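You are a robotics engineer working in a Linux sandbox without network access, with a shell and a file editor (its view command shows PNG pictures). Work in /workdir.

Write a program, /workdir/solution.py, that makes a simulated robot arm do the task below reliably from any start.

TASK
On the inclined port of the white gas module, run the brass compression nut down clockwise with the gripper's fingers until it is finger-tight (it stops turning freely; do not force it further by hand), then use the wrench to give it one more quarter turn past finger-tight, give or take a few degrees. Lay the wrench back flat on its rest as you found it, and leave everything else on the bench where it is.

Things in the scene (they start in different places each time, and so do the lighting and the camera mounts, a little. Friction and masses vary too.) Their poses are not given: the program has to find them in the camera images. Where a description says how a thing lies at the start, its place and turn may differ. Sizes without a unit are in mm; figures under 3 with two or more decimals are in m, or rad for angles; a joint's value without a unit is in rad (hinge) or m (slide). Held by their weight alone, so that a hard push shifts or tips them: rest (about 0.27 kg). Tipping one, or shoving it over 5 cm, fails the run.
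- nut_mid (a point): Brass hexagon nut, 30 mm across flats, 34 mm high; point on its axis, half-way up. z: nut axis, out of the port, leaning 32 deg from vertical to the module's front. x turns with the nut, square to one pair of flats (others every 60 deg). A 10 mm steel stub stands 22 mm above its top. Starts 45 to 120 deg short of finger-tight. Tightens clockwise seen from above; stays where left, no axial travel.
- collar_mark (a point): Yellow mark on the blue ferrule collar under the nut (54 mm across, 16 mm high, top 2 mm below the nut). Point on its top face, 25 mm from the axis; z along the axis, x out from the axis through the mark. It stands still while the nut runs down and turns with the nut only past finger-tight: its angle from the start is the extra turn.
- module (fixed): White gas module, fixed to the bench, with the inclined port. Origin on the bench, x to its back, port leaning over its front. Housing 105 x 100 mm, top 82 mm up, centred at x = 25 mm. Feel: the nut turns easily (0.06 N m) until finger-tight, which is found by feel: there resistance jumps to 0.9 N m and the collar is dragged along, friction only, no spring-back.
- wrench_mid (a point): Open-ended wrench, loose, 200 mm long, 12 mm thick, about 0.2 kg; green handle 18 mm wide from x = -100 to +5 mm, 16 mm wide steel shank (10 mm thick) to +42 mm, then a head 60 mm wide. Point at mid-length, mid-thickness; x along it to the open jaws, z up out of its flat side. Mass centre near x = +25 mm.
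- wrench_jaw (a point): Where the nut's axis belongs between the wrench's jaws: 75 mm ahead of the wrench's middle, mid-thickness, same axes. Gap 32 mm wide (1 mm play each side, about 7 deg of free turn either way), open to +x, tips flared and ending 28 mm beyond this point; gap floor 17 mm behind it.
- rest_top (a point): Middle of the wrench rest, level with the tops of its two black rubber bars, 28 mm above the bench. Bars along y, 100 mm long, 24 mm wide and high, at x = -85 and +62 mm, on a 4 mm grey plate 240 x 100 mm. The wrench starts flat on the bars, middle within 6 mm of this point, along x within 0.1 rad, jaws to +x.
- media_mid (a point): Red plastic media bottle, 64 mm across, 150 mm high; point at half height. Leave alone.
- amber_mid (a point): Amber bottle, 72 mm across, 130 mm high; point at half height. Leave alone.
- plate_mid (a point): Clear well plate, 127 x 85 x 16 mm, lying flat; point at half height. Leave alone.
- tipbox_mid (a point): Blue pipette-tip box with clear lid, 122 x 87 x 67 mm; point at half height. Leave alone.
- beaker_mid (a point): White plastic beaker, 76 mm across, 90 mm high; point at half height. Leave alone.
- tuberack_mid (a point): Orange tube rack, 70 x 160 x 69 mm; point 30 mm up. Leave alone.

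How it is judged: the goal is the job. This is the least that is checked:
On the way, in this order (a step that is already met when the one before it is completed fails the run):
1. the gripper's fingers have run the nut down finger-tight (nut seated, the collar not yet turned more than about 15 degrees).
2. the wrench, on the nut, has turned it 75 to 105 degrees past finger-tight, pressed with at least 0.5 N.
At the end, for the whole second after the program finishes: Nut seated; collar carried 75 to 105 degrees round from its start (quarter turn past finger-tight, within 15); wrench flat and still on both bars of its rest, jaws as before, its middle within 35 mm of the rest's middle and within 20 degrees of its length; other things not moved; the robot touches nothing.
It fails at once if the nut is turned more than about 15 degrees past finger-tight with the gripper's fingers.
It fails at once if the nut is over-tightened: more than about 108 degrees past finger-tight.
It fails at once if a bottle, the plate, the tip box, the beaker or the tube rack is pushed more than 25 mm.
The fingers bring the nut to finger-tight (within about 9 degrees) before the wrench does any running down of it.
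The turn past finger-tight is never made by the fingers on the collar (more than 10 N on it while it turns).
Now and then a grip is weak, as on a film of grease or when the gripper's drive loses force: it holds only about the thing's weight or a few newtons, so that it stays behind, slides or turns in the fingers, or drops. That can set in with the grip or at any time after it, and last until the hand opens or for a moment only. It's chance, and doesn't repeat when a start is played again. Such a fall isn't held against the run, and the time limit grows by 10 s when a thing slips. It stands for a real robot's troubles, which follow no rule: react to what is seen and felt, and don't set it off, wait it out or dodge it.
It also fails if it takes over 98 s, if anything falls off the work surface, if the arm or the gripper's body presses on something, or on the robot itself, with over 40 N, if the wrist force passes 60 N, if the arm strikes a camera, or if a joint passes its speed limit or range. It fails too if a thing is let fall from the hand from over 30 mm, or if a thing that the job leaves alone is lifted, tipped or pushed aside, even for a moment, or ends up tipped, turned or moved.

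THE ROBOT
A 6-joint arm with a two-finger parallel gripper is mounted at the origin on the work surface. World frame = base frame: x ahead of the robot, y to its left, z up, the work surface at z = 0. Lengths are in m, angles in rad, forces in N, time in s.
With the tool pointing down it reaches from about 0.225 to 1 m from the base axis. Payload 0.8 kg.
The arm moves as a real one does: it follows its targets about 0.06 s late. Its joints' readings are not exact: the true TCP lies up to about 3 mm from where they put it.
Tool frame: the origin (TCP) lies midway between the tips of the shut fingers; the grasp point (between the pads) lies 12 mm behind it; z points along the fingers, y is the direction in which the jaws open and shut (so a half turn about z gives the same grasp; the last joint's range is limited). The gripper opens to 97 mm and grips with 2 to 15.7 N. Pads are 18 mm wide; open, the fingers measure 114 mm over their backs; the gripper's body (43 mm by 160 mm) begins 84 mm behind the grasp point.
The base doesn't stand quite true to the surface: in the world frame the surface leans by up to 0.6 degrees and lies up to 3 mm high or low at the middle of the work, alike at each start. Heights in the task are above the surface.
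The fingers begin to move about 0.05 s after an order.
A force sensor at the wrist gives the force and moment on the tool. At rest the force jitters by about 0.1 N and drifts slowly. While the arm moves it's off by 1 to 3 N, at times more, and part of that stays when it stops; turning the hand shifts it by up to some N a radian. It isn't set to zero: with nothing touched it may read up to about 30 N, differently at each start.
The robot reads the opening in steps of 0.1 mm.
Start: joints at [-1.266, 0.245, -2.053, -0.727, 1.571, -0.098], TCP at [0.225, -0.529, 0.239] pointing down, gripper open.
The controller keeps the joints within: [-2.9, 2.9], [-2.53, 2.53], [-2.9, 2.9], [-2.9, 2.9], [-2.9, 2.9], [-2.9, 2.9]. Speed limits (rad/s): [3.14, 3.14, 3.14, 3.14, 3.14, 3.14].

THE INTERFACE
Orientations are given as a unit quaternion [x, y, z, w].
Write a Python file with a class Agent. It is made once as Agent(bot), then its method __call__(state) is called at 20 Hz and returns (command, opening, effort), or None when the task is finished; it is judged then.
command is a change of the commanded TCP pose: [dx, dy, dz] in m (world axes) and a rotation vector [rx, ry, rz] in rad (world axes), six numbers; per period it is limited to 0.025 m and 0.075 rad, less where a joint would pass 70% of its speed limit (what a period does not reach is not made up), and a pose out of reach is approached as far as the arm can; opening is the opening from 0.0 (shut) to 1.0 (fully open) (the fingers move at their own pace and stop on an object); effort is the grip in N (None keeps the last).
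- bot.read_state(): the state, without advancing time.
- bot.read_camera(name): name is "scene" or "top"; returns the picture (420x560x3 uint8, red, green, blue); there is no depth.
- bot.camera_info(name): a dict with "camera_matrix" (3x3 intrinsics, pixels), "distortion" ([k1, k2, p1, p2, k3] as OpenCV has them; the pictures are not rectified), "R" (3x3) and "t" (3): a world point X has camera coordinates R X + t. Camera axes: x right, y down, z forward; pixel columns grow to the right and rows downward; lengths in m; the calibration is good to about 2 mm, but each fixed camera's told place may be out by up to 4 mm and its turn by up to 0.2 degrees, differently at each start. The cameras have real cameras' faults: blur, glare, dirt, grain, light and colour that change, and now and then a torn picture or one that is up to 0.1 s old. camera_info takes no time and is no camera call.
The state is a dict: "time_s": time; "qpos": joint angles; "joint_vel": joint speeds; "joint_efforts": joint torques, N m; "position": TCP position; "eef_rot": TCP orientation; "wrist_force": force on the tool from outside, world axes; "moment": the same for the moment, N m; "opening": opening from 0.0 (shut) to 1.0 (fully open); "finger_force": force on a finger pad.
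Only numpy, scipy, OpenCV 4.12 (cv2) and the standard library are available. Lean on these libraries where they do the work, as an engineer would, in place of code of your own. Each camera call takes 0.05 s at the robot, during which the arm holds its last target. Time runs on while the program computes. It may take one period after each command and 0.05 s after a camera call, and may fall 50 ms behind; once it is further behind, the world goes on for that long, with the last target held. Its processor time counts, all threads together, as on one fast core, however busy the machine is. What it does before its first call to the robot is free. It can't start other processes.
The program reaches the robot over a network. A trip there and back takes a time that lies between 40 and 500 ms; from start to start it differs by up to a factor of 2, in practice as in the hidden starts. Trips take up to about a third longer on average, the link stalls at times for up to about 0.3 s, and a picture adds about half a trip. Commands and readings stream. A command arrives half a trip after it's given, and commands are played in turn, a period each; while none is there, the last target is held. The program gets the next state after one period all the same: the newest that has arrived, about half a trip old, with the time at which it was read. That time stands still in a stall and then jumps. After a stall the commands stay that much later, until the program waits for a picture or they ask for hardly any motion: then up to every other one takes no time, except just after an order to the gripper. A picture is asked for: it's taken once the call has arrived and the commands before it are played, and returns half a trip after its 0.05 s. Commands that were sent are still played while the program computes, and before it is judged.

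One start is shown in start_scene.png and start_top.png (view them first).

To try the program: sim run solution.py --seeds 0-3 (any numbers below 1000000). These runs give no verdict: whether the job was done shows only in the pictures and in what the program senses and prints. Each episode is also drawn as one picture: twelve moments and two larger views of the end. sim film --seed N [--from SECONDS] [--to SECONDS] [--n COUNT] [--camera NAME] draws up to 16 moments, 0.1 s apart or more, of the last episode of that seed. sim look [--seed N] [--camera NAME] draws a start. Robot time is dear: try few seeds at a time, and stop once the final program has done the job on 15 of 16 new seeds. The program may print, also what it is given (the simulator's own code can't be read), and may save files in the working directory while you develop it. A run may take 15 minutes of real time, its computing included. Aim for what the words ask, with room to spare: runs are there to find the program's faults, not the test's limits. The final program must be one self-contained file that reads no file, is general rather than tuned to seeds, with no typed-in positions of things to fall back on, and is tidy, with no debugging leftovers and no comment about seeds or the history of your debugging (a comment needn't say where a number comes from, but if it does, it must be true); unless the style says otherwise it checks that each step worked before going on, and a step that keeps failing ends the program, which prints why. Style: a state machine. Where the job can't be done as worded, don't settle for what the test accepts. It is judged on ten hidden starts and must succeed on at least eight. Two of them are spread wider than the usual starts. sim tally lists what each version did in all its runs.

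View /workdir/start_scene.png

View /workdir/start_top.png

```bash
cd /workdir; ls -la; sim --help; sim run --help; sim look --help; sim film --help; nproc; python3 -V
```

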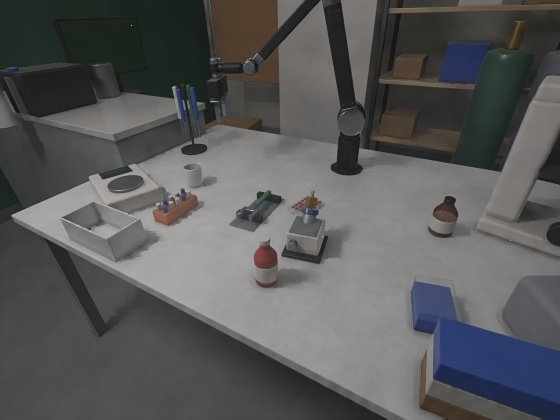

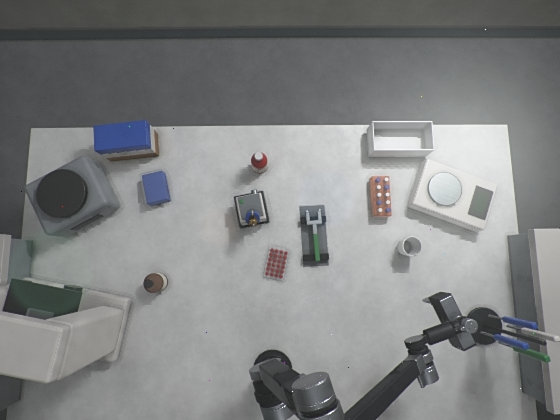

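```text
total 492
drwxr-xr-x  3 agent agent   4096 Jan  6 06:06 .
drwxr-xr-x 23 root  root    4096 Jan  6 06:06 ..
drwxr-xr-x  2 agent agent   4096 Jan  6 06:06 pics
-rw-r--r--  1 agent agent 218119 Jan  1  1970 start_scene.png
-rw-r--r--  1 agent agent 269906 Jan  1  1970 start_top.png
usage: sim [-h] {run,look,film,tally} ...

positional arguments:
  {run,look,film,tally}

options:
  -h, --help            show this help message and exit
usage: sim run [-h] [--seeds SEEDS] [--film] program

positional arguments:
  program

options:
  -h, --help     show this help message and exit
  --seeds SEEDS
  --film
usage: sim look [-h] [--seed SEED] [--camera CAMERA]

options:
  -h, --help       show this help message and exit
  --seed SEED
  --camera CAMERA
usage: sim film [-h] [--seed SEED] [--from START] [--to STOP] [--n N]
                [--camera CAMERA]

options:
  -h, --help       show this help message and exit
  --seed SEED
  --from START
  --to STOP
  --n N
  --camera CAMERA
4
Python 3.13.15
```

```bash
cd /workdir; mkdir -p data; cat > probe.py <<'E'
import numpy as np, pickle, time, os
class Agent:
    def __init__(s,bot): s.bot=bot; s.n=0
    def __call__(s,st):
        d={'st':st}
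        print(st)
        for c in ('scene','top'):
            d[c+'_info']=s.bot.camera_info(c); print(d[c+'_info'])
            d[c]=[]
            for i in range(6):
                d[c].append(s.bot.read_camera(c)); print(s.bot.read_state()['time_s'])
        n=len(os.listdir('/workdir/data'))
        pickle.dump(d,open('/workdir/data/p_%d.pkl'%time.time_ns(),'wb'))
        return None
E
time sim run probe.py --seeds 0; ls data pics; sim tally
```

```text
seed 0: ran (3.68 s)
  peaks (forces smoothed over 0.04 s; joint_speed as a share of its limit): {'wrist_N': 0.02, 'joint_speed': 0.0}
  printed:
    {'time_s': 0.0, 'qpos': array([-1.26640685,  0.24580133, -2.05321513, -0.72615717,  1.57079745,
           -0.09840443]), 'joint_vel': array([ 3.93787246e-04, -3.03041513e-04, -7.92764836e-04, -2.65167445e-04,
           -1.10457849e-03, -6.80103040e-05]), 'joint_efforts': array([ 9.91253463e-02, -1.86090675e+01,  7.92801654e+00, -1.51633464e+00,
           -3.42253207e-03,  1.14325485e-02]), 'position': array([ 0.22522566, -0.52848227,  0.23773122]), 'eef_rot': array([ 8.34262755e-01, -5.51366114e-01, -8.00135352e-04, -6.50954808e-04]), 'wrist_force': array([  3.33041552,   6.18129807, -10.33965522]), 'moment': array([ 0.19627048, -0.01626129,  0.05424332]), 'finger_force': 0.0, 'opening': 1.0006317315658657}
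    {'camera_matrix': array([[305.08333333,   0.        , 279.79166667],
           [  0.        , 305.08333333, 209.79166667],
           [  0.        ,   0.        ,   1.        ]]), 'distortion': array([0., 0., 0., 0., 0.]), 'R': array([[-4.91058982e-01,  8.71126010e-01,  7.42545223e-04],
           [ 4.84652284e-01,  2.73909512e-01, -8.30713996e-01],
           [-7.23859959e-01, -4.07569693e-01, -5.56698936e-01]]), 't': array([ 0.29397045, -0.20268538,  1.45743243])}
    0.1417
    0.3833
    0.575
    0.7167
    0.9667
    1.1417
    {'camera_matrix': array([[380.6775 ,   0.     , 277.79375],
           [  0.     , 380.1525 , 209.64   ],
           [  0.     ,   0.     ,   1.     ]]), 'distortion': array([-0.05533,  0.06123, -0.00026,  0.00124, -0.02078]), 'R': array([[-0.00588704, -0.99994193,  0.00902667],
           [-0.98860367,  0.00446191, -0.1504755 ],
           [ 0.15042648, -0.00980966, -0.98857253]]), 't': array([-0.02075956,  0.60505265,  1.42396283])}
    1.3583
    1.55
    1.75
    1.9583
    2.15
    2.3333
1 run
data:
p_1799215616121864175.pkl

pics:
version 1, probe.py: 1 runs, on seeds 0; peak wrist force 0 N, highest fall 0 mm, largest shift of a thing to be left alone 0 mm
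The program as it stands hasn't run.

real	0m17.246s
user	0m0.065s
sys	0m0.009s
```

```bash
cd /workdir; mv data/p_* data/s0.pkl; cat > v.py <<'E'
import pickle,cv2,numpy as np
d=pickle.load(open('data/s0.pkl','rb'))
a=np.mean(d['top'],0).astype(np.uint8)[170:290,215:345]
b=np.mean(d['scene'],0).astype(np.uint8)[160:280,215:345]
o=np.hstack([cv2.resize(x,None,fx=7,fy=7,interpolation=cv2.INTER_CUBIC) for x in (a,b)])
cv2.imwrite('pics/z.png',o[...,::-1])
for c in('scene','top'):
    i=d[c+'_info'];print(-i['R'].T@i['t'])
E
python3 v.py; sim look --seed 1; sim look --seed 2 --camera top; ls pics; python3 -c "import matplotlib" ; pip list 2>/dev/null
```

View /workdir/pics/z.png

```text
[1.29756574 0.39343744 0.64275922]
[ 0.38383334 -0.00948946  1.49892353]
picture: /workdir/pics/look_1.png
picture: /workdir/pics/look_2.png
look_1.png
look_2.png
z.png
Traceback (most recent call last):
  File "<string>", line 1, in <module>
    import matplotlib
ModuleNotFoundError: No module named 'matplotlib'
```

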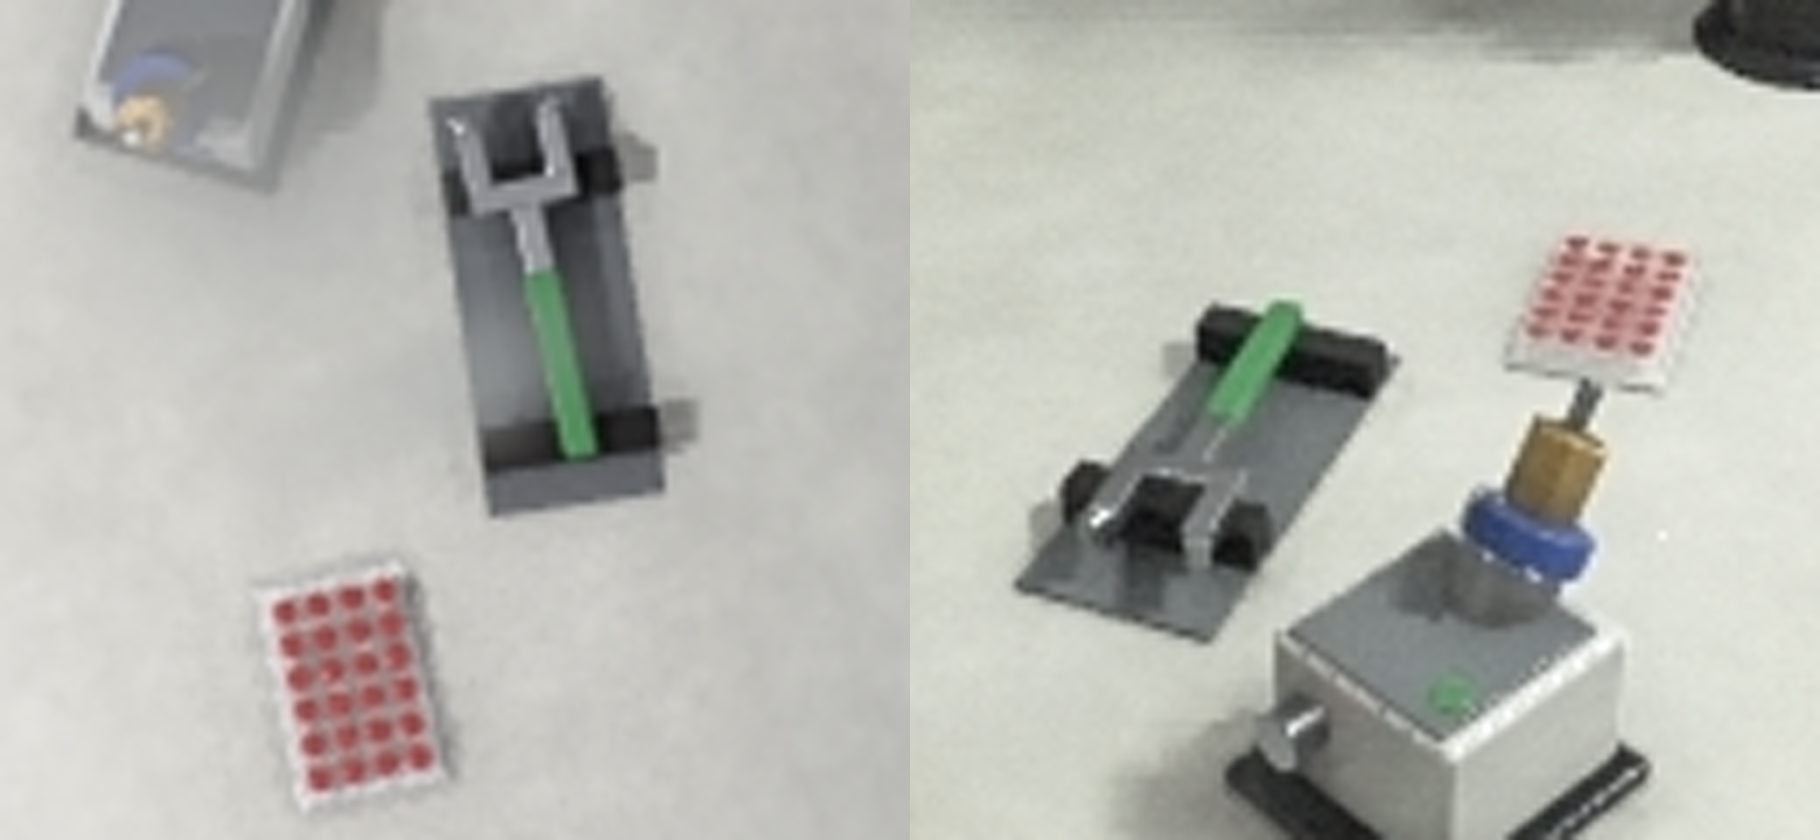

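```bash
cd /workdir; cat > probe.py <<'E'
import numpy as np, pickle, time, os
class Agent:
    def __init__(s,bot): s.bot=bot; s.n=0
    def __call__(s,st):
        d={'st':st}
        for c in ('scene','top'):
            d[c+'_info']=s.bot.camera_info(c)
            d[c]=[]
            for i in range(3):
                d[c].append(s.bot.read_camera(c))
        print(s.bot.read_state()['time_s'])
        f='/workdir/data/p_%d.pkl'%time.time_ns()
        pickle.dump(d,open(f,'wb')); print('FILE',f)
        return None
E
time sim run probe.py --seeds 1-11 > log.txt; cat log.txt; awk '/^seed/{s=$2;sub(":","",s)} /FILE/{system("mv "$2" data/s"s".pkl")}' log.txt; ls data
cat > v.py <<'E'
import pickle,cv2,numpy as np
for c in ('top','scene'):
  ims=[]
  for s in range(12):
    d=pickle.load(open(f'data/s{s}.pkl','rb'))
    ims.append(d[c][0]); i=d[c+'_info'];print(c,(-i['R'].T@i['t']).round(3),i['camera_matrix'][0],i['distortion'])
  cv2.imwrite(f'pics/all_{c}.png',np.vstack([np.hstack(ims[i:i+3]) for i in range(0,12,3)])[...,::-1])
E
python3 v.py
```

View /workdir/pics/all_top.png

View /workdir/pics/all_scene.png

```text
seed 1: ran (2.25 s)
  peaks (forces smoothed over 0.04 s; joint_speed as a share of its limit): {'wrist_N': 0.02, 'joint_speed': 0.0}
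  printed:
    0.9167
    FILE /workdir/data/p_1799215655034054285.pkl
seed 2: ran (2.33 s)
  peaks (forces smoothed over 0.04 s; joint_speed as a share of its limit): {'wrist_N': 0.02, 'joint_speed': 0.0}
  printed:
    0.9917
    FILE /workdir/data/p_1799215654519144683.pkl
seed 3: ran (2.23 s)
  peaks (forces smoothed over 0.04 s; joint_speed as a share of its limit): {'wrist_N': 0.02, 'joint_speed': 0.0}
  printed:
    0.9
    FILE /workdir/data/p_1799215656423853487.pkl
seed 4: ran (2.17 s)
  peaks (forces smoothed over 0.04 s; joint_speed as a share of its limit): {'wrist_N': 0.02, 'joint_speed': 0.0}
  printed:
    0.825
    FILE /workdir/data/p_1799215656215344394.pkl
seed 5: ran (2.61 s)
  peaks (forces smoothed over 0.04 s; joint_speed as a share of its limit): {'wrist_N': 0.02, 'joint_speed': 0.0}
  printed:
    1.2667
    FILE /workdir/data/p_1799215668409859005.pkl
seed 6: ran (2.57 s)
  peaks (forces smoothed over 0.04 s; joint_speed as a share of its limit): {'wrist_N': 0.02, 'joint_speed': 0.0}
  printed:
    1.225
    FILE /workdir/data/p_1799215668298833007.pkl
seed 7: ran (2.43 s)
  peaks (forces smoothed over 0.04 s; joint_speed as a share of its limit): {'wrist_N': 0.02, 'joint_speed': 0.0}
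  printed:
    1.0917
    FILE /workdir/data/p_1799215670142390198.pkl
seed 8: ran (2.48 s)
  peaks (forces smoothed over 0.04 s; joint_speed as a share of its limit): {'wrist_N': 0.02, 'joint_speed': 0.0}
  printed:
    1.1333
    FILE /workdir/data/p_1799215669354519895.pkl
seed 9: ran (2.63 s)
  peaks (forces smoothed over 0.04 s; joint_speed as a share of its limit): {'wrist_N': 0.02, 'joint_speed': 0.0}
  printed:
    1.2667
    FILE /workdir/data/p_1799215679968253097.pkl
seed 10: ran (2.15 s)
  peaks (forces smoothed over 0.04 s; joint_speed as a share of its limit): {'wrist_N': 0.02, 'joint_speed': 0.0}
  printed:
    0.8083
    FILE /workdir/data/p_1799215679312304210.pkl
seed 11: ran (2.52 s)
  peaks (forces smoothed over 0.04 s; joint_speed as a share of its limit): {'wrist_N': 0.02, 'joint_speed': 0.0}
  printed:
    1.175
    FILE /workdir/data/p_1799215680684346866.pkl
11 run
s0.pkl
s1.pkl
s10.pkl
s11.pkl
s2.pkl
s3.pkl
s4.pkl
s5.pkl
s6.pkl
s7.pkl
s8.pkl
s9.pkl
top [ 0.384 -0.009  1.499] [380.6775    0.      277.79375] [-0.05533  0.06123 -0.00026  0.00124 -0.02078]
top [3.690e-01 1.000e-03 1.522e+00] [380.6775    0.      277.79375] [-0.05533  0.06123 -0.00026  0.00124 -0.02078]
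top [0.379 0.018 1.524] [380.6775    0.      277.79375] [-0.05533  0.06123 -0.00026  0.00124 -0.02078]
top [0.392 0.002 1.526] [380.6775    0.      277.79375] [-0.05533  0.06123 -0.00026  0.00124 -0.02078]
top [ 0.369 -0.012  1.526] [380.6775    0.      277.79375] [-0.05533  0.06123 -0.00026  0.00124 -0.02078]
top [0.378 0.013 1.513] [380.6775    0.      277.79375] [-0.05533  0.06123 -0.00026  0.00124 -0.02078]
top [ 0.406 -0.014  1.514] [380.6775    0.      277.79375] [-0.05533  0.06123 -0.00026  0.00124 -0.02078]
top [ 0.366 -0.008  1.505] [380.6775    0.      277.79375] [-0.05533  0.06123 -0.00026  0.00124 -0.02078]
top [0.4   0.011 1.516] [380.6775    0.      277.79375] [-0.05533  0.06123 -0.00026  0.00124 -0.02078]
top [ 3.770e-01 -1.000e-03  1.525e+00] [380.6775    0.      277.79375] [-0.05533  0.06123 -0.00026  0.00124 -0.02078]
top [ 0.404 -0.007  1.531] [380.6775    0.      277.79375] [-0.05533  0.06123 -0.00026  0.00124 -0.02078]
top [ 0.376 -0.007  1.531] [380.6775    0.      277.79375] [-0.05533  0.06123 -0.00026  0.00124 -0.02078]
scene [1.298 0.393 0.643] [305.08333333   0.         279.79166667] [0. 0. 0. 0. 0.]
scene [1.299 0.371 0.606] [305.08333333   0.         279.79166667] [0. 0. 0. 0. 0.]
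scene [1.317 0.398 0.63 ] [305.08333333   0.         279.79166667] [0. 0. 0. 0. 0.]
scene [1.316 0.382 0.632] [305.08333333   0.         279.79166667] [0. 0. 0. 0. 0.]
scene [1.314 0.408 0.629] [305.08333333   0.         279.79166667] [0. 0. 0. 0. 0.]
scene [1.303 0.38  0.63 ] [305.08333333   0.         279.79166667] [0. 0. 0. 0. 0.]
scene [1.299 0.386 0.636] [305.08333333   0.         279.79166667] [0. 0. 0. 0. 0.]
scene [1.292 0.374 0.605] [305.08333333   0.         279.79166667] [0. 0. 0. 0. 0.]
scene [1.33  0.391 0.605] [305.08333333   0.         279.79166667] [0. 0. 0. 0. 0.]
scene [1.306 0.399 0.616] [305.08333333   0.         279.79166667] [0. 0. 0. 0. 0.]
scene [1.301 0.396 0.627] [305.08333333   0.         279.79166667] [0. 0. 0. 0. 0.]
scene [1.293 0.409 0.629] [305.08333333   0.         279.79166667] [0. 0. 0. 0. 0.]

real	0m38.011s
user	0m0.067s
sys	0m0.017s
```

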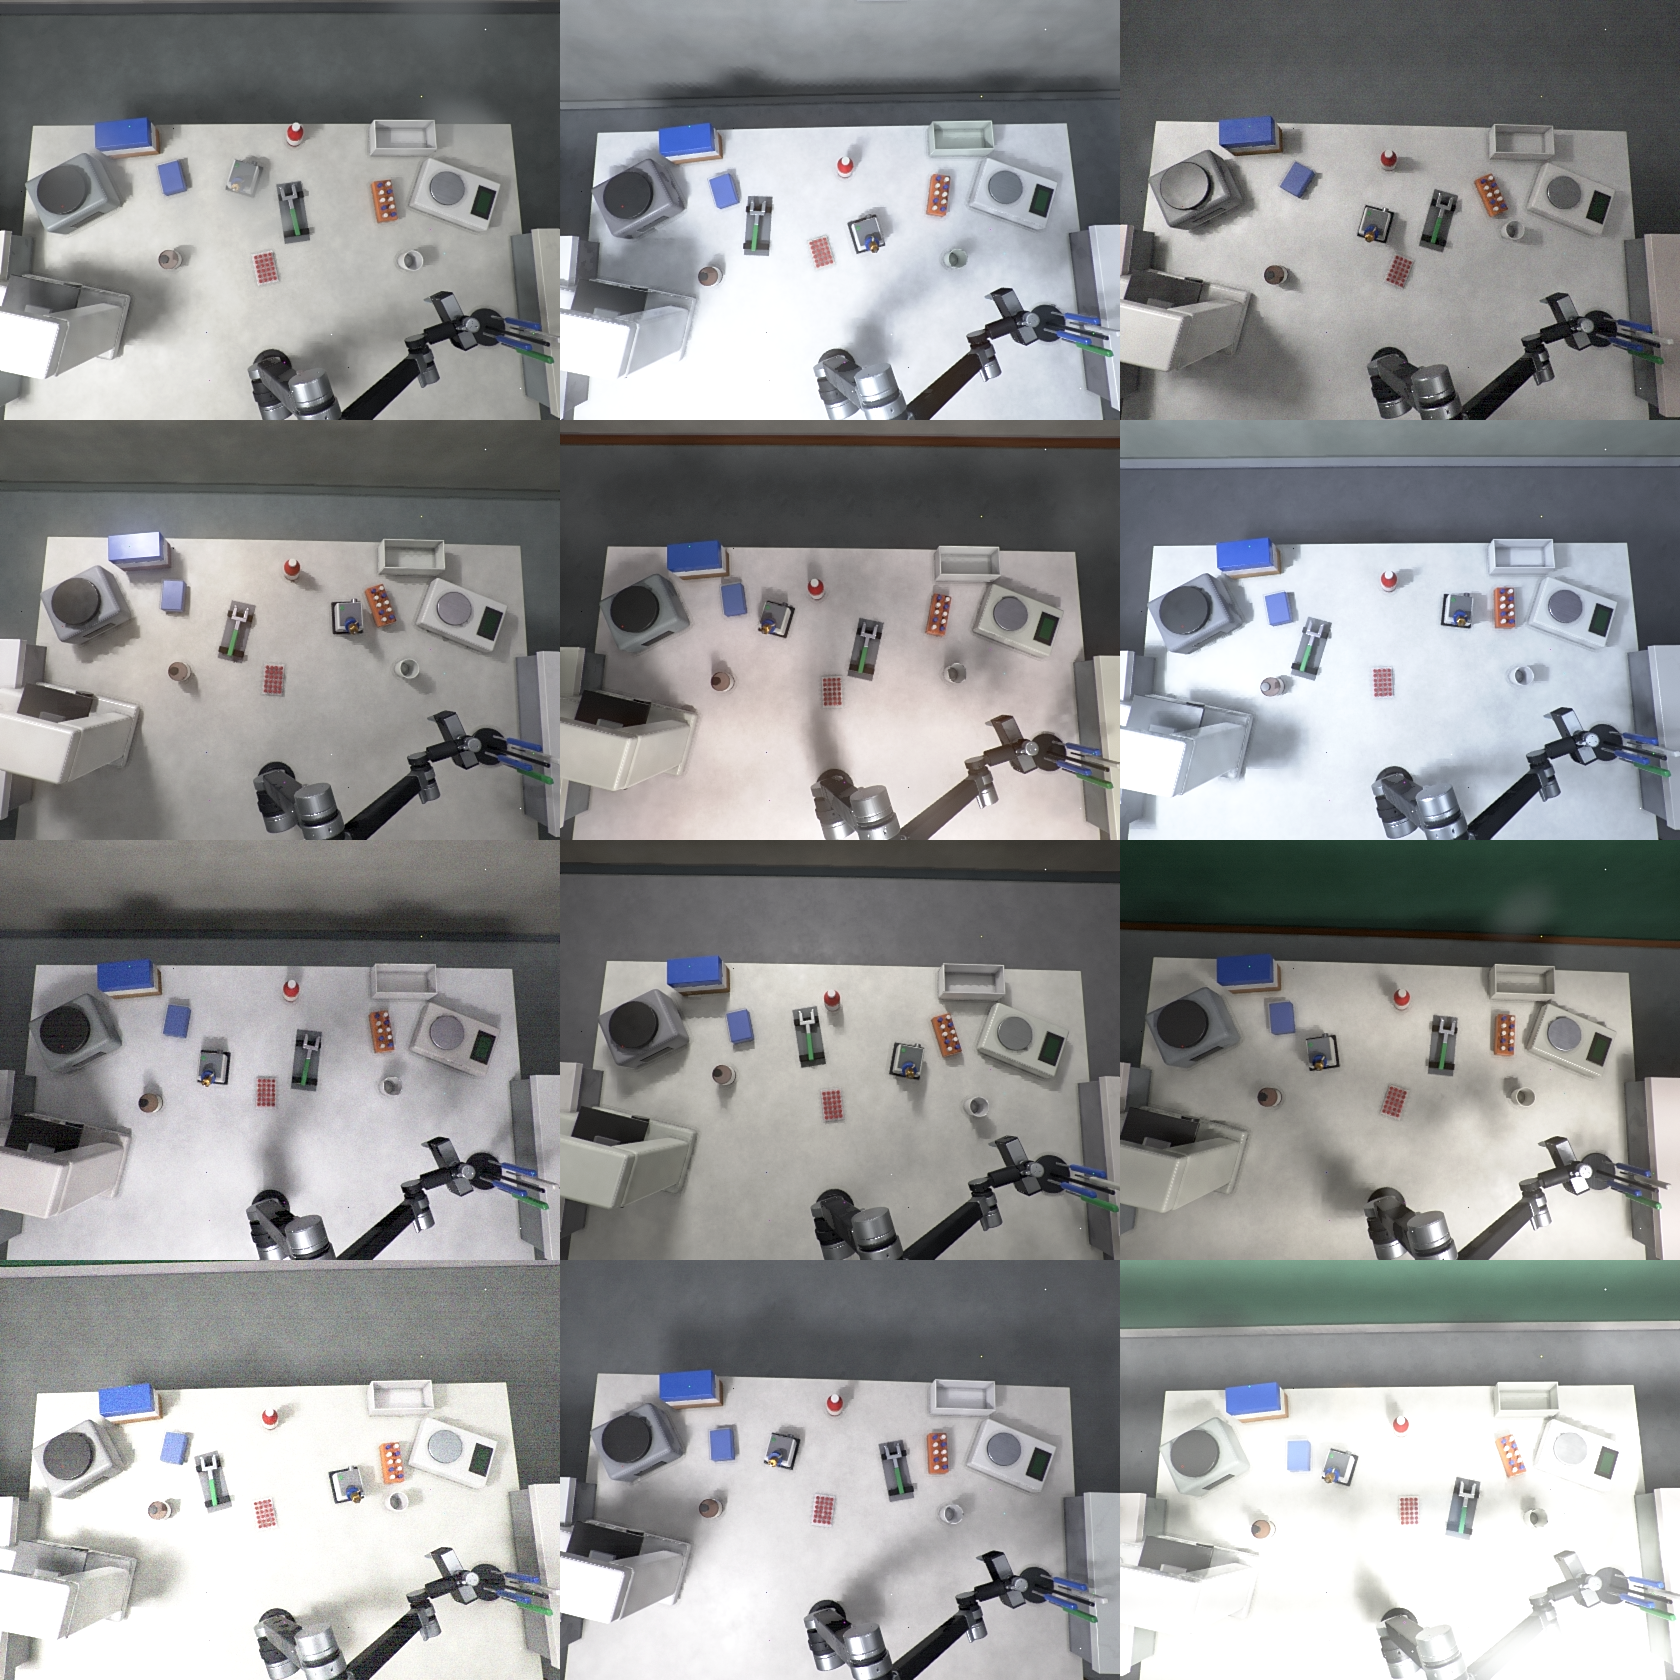

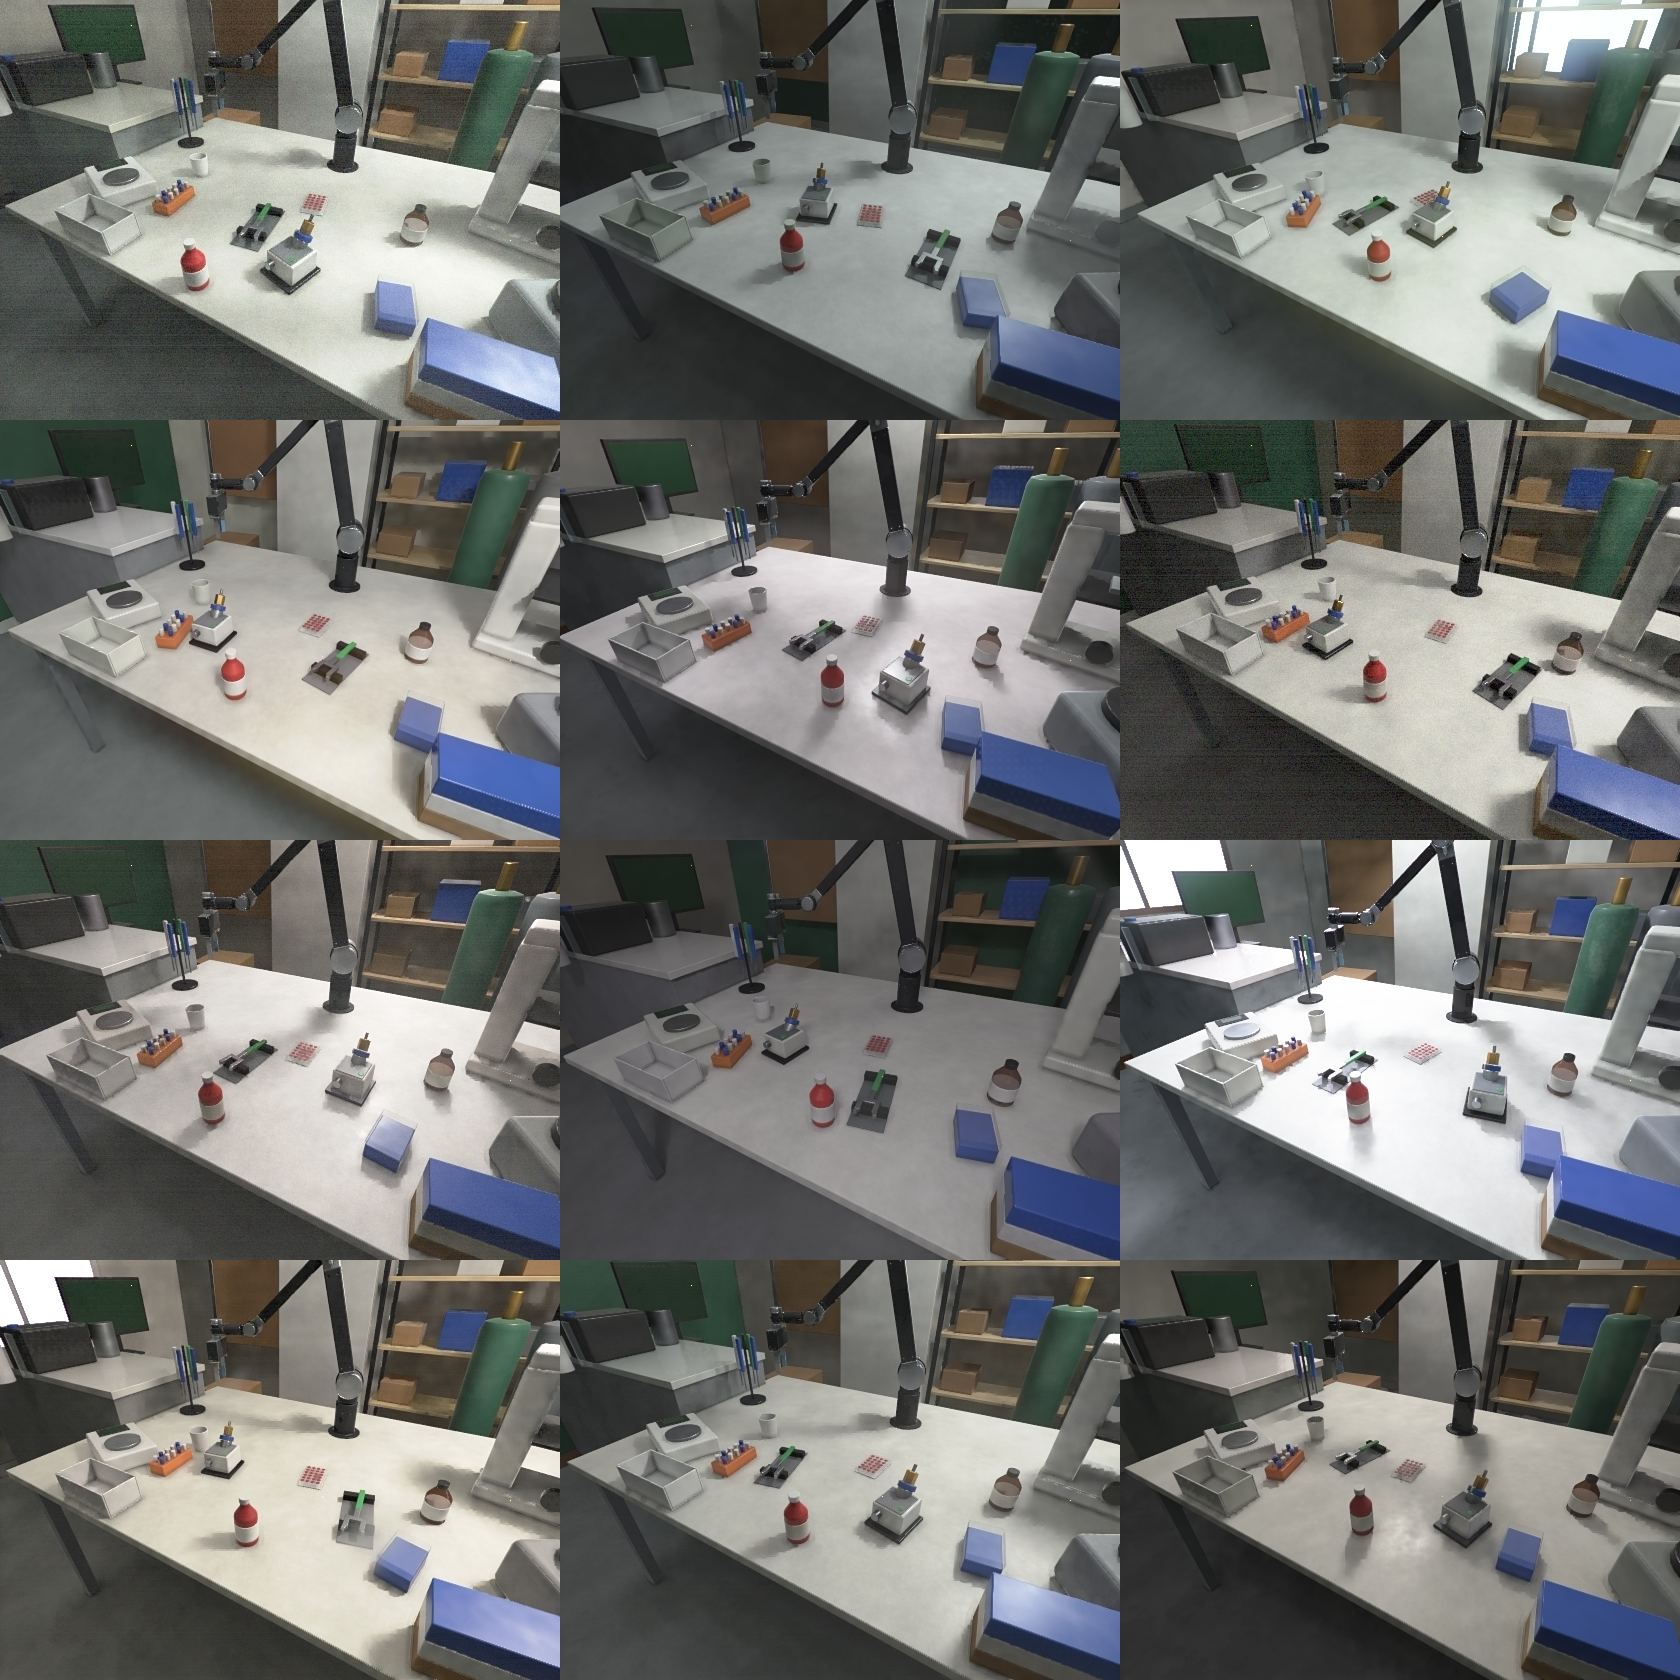

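```bash
cd /workdir; cat > v.py <<'E'
import pickle,cv2,numpy as np
top=[(245,177),(308,233),(255,223),(348,197),(216,198),(338,190),(213,227),(348,220),(204,212),(348,224),(222,190),(220,207)]
sc=[(292,252),(258,195),(314,213),(214,200),(342,252),(210,205),(352,230),(226,195),(368,245),(222,190),(335,242),(345,248)]
for c,P,h,f in (('top',top,28,8),('scene',sc,45,5)):
  ims=[]
  for s in range(12):
    d=pickle.load(open(f'data/s{s}.pkl','rb'))
    x,y=P[s]
    ims.append(cv2.resize(np.mean(d[c],0).astype(np.uint8)[y-h:y+h,x-h:x+h],None,fx=f,fy=f,interpolation=cv2.INTER_CUBIC))
  cv2.imwrite(f'pics/m_{c}.png',np.vstack([np.hstack(ims[i:i+4]) for i in range(0,12,4)])[...,::-1])
E
python3 v.py
```

View /workdir/pics/m_top.png

View /workdir/pics/m_scene.png

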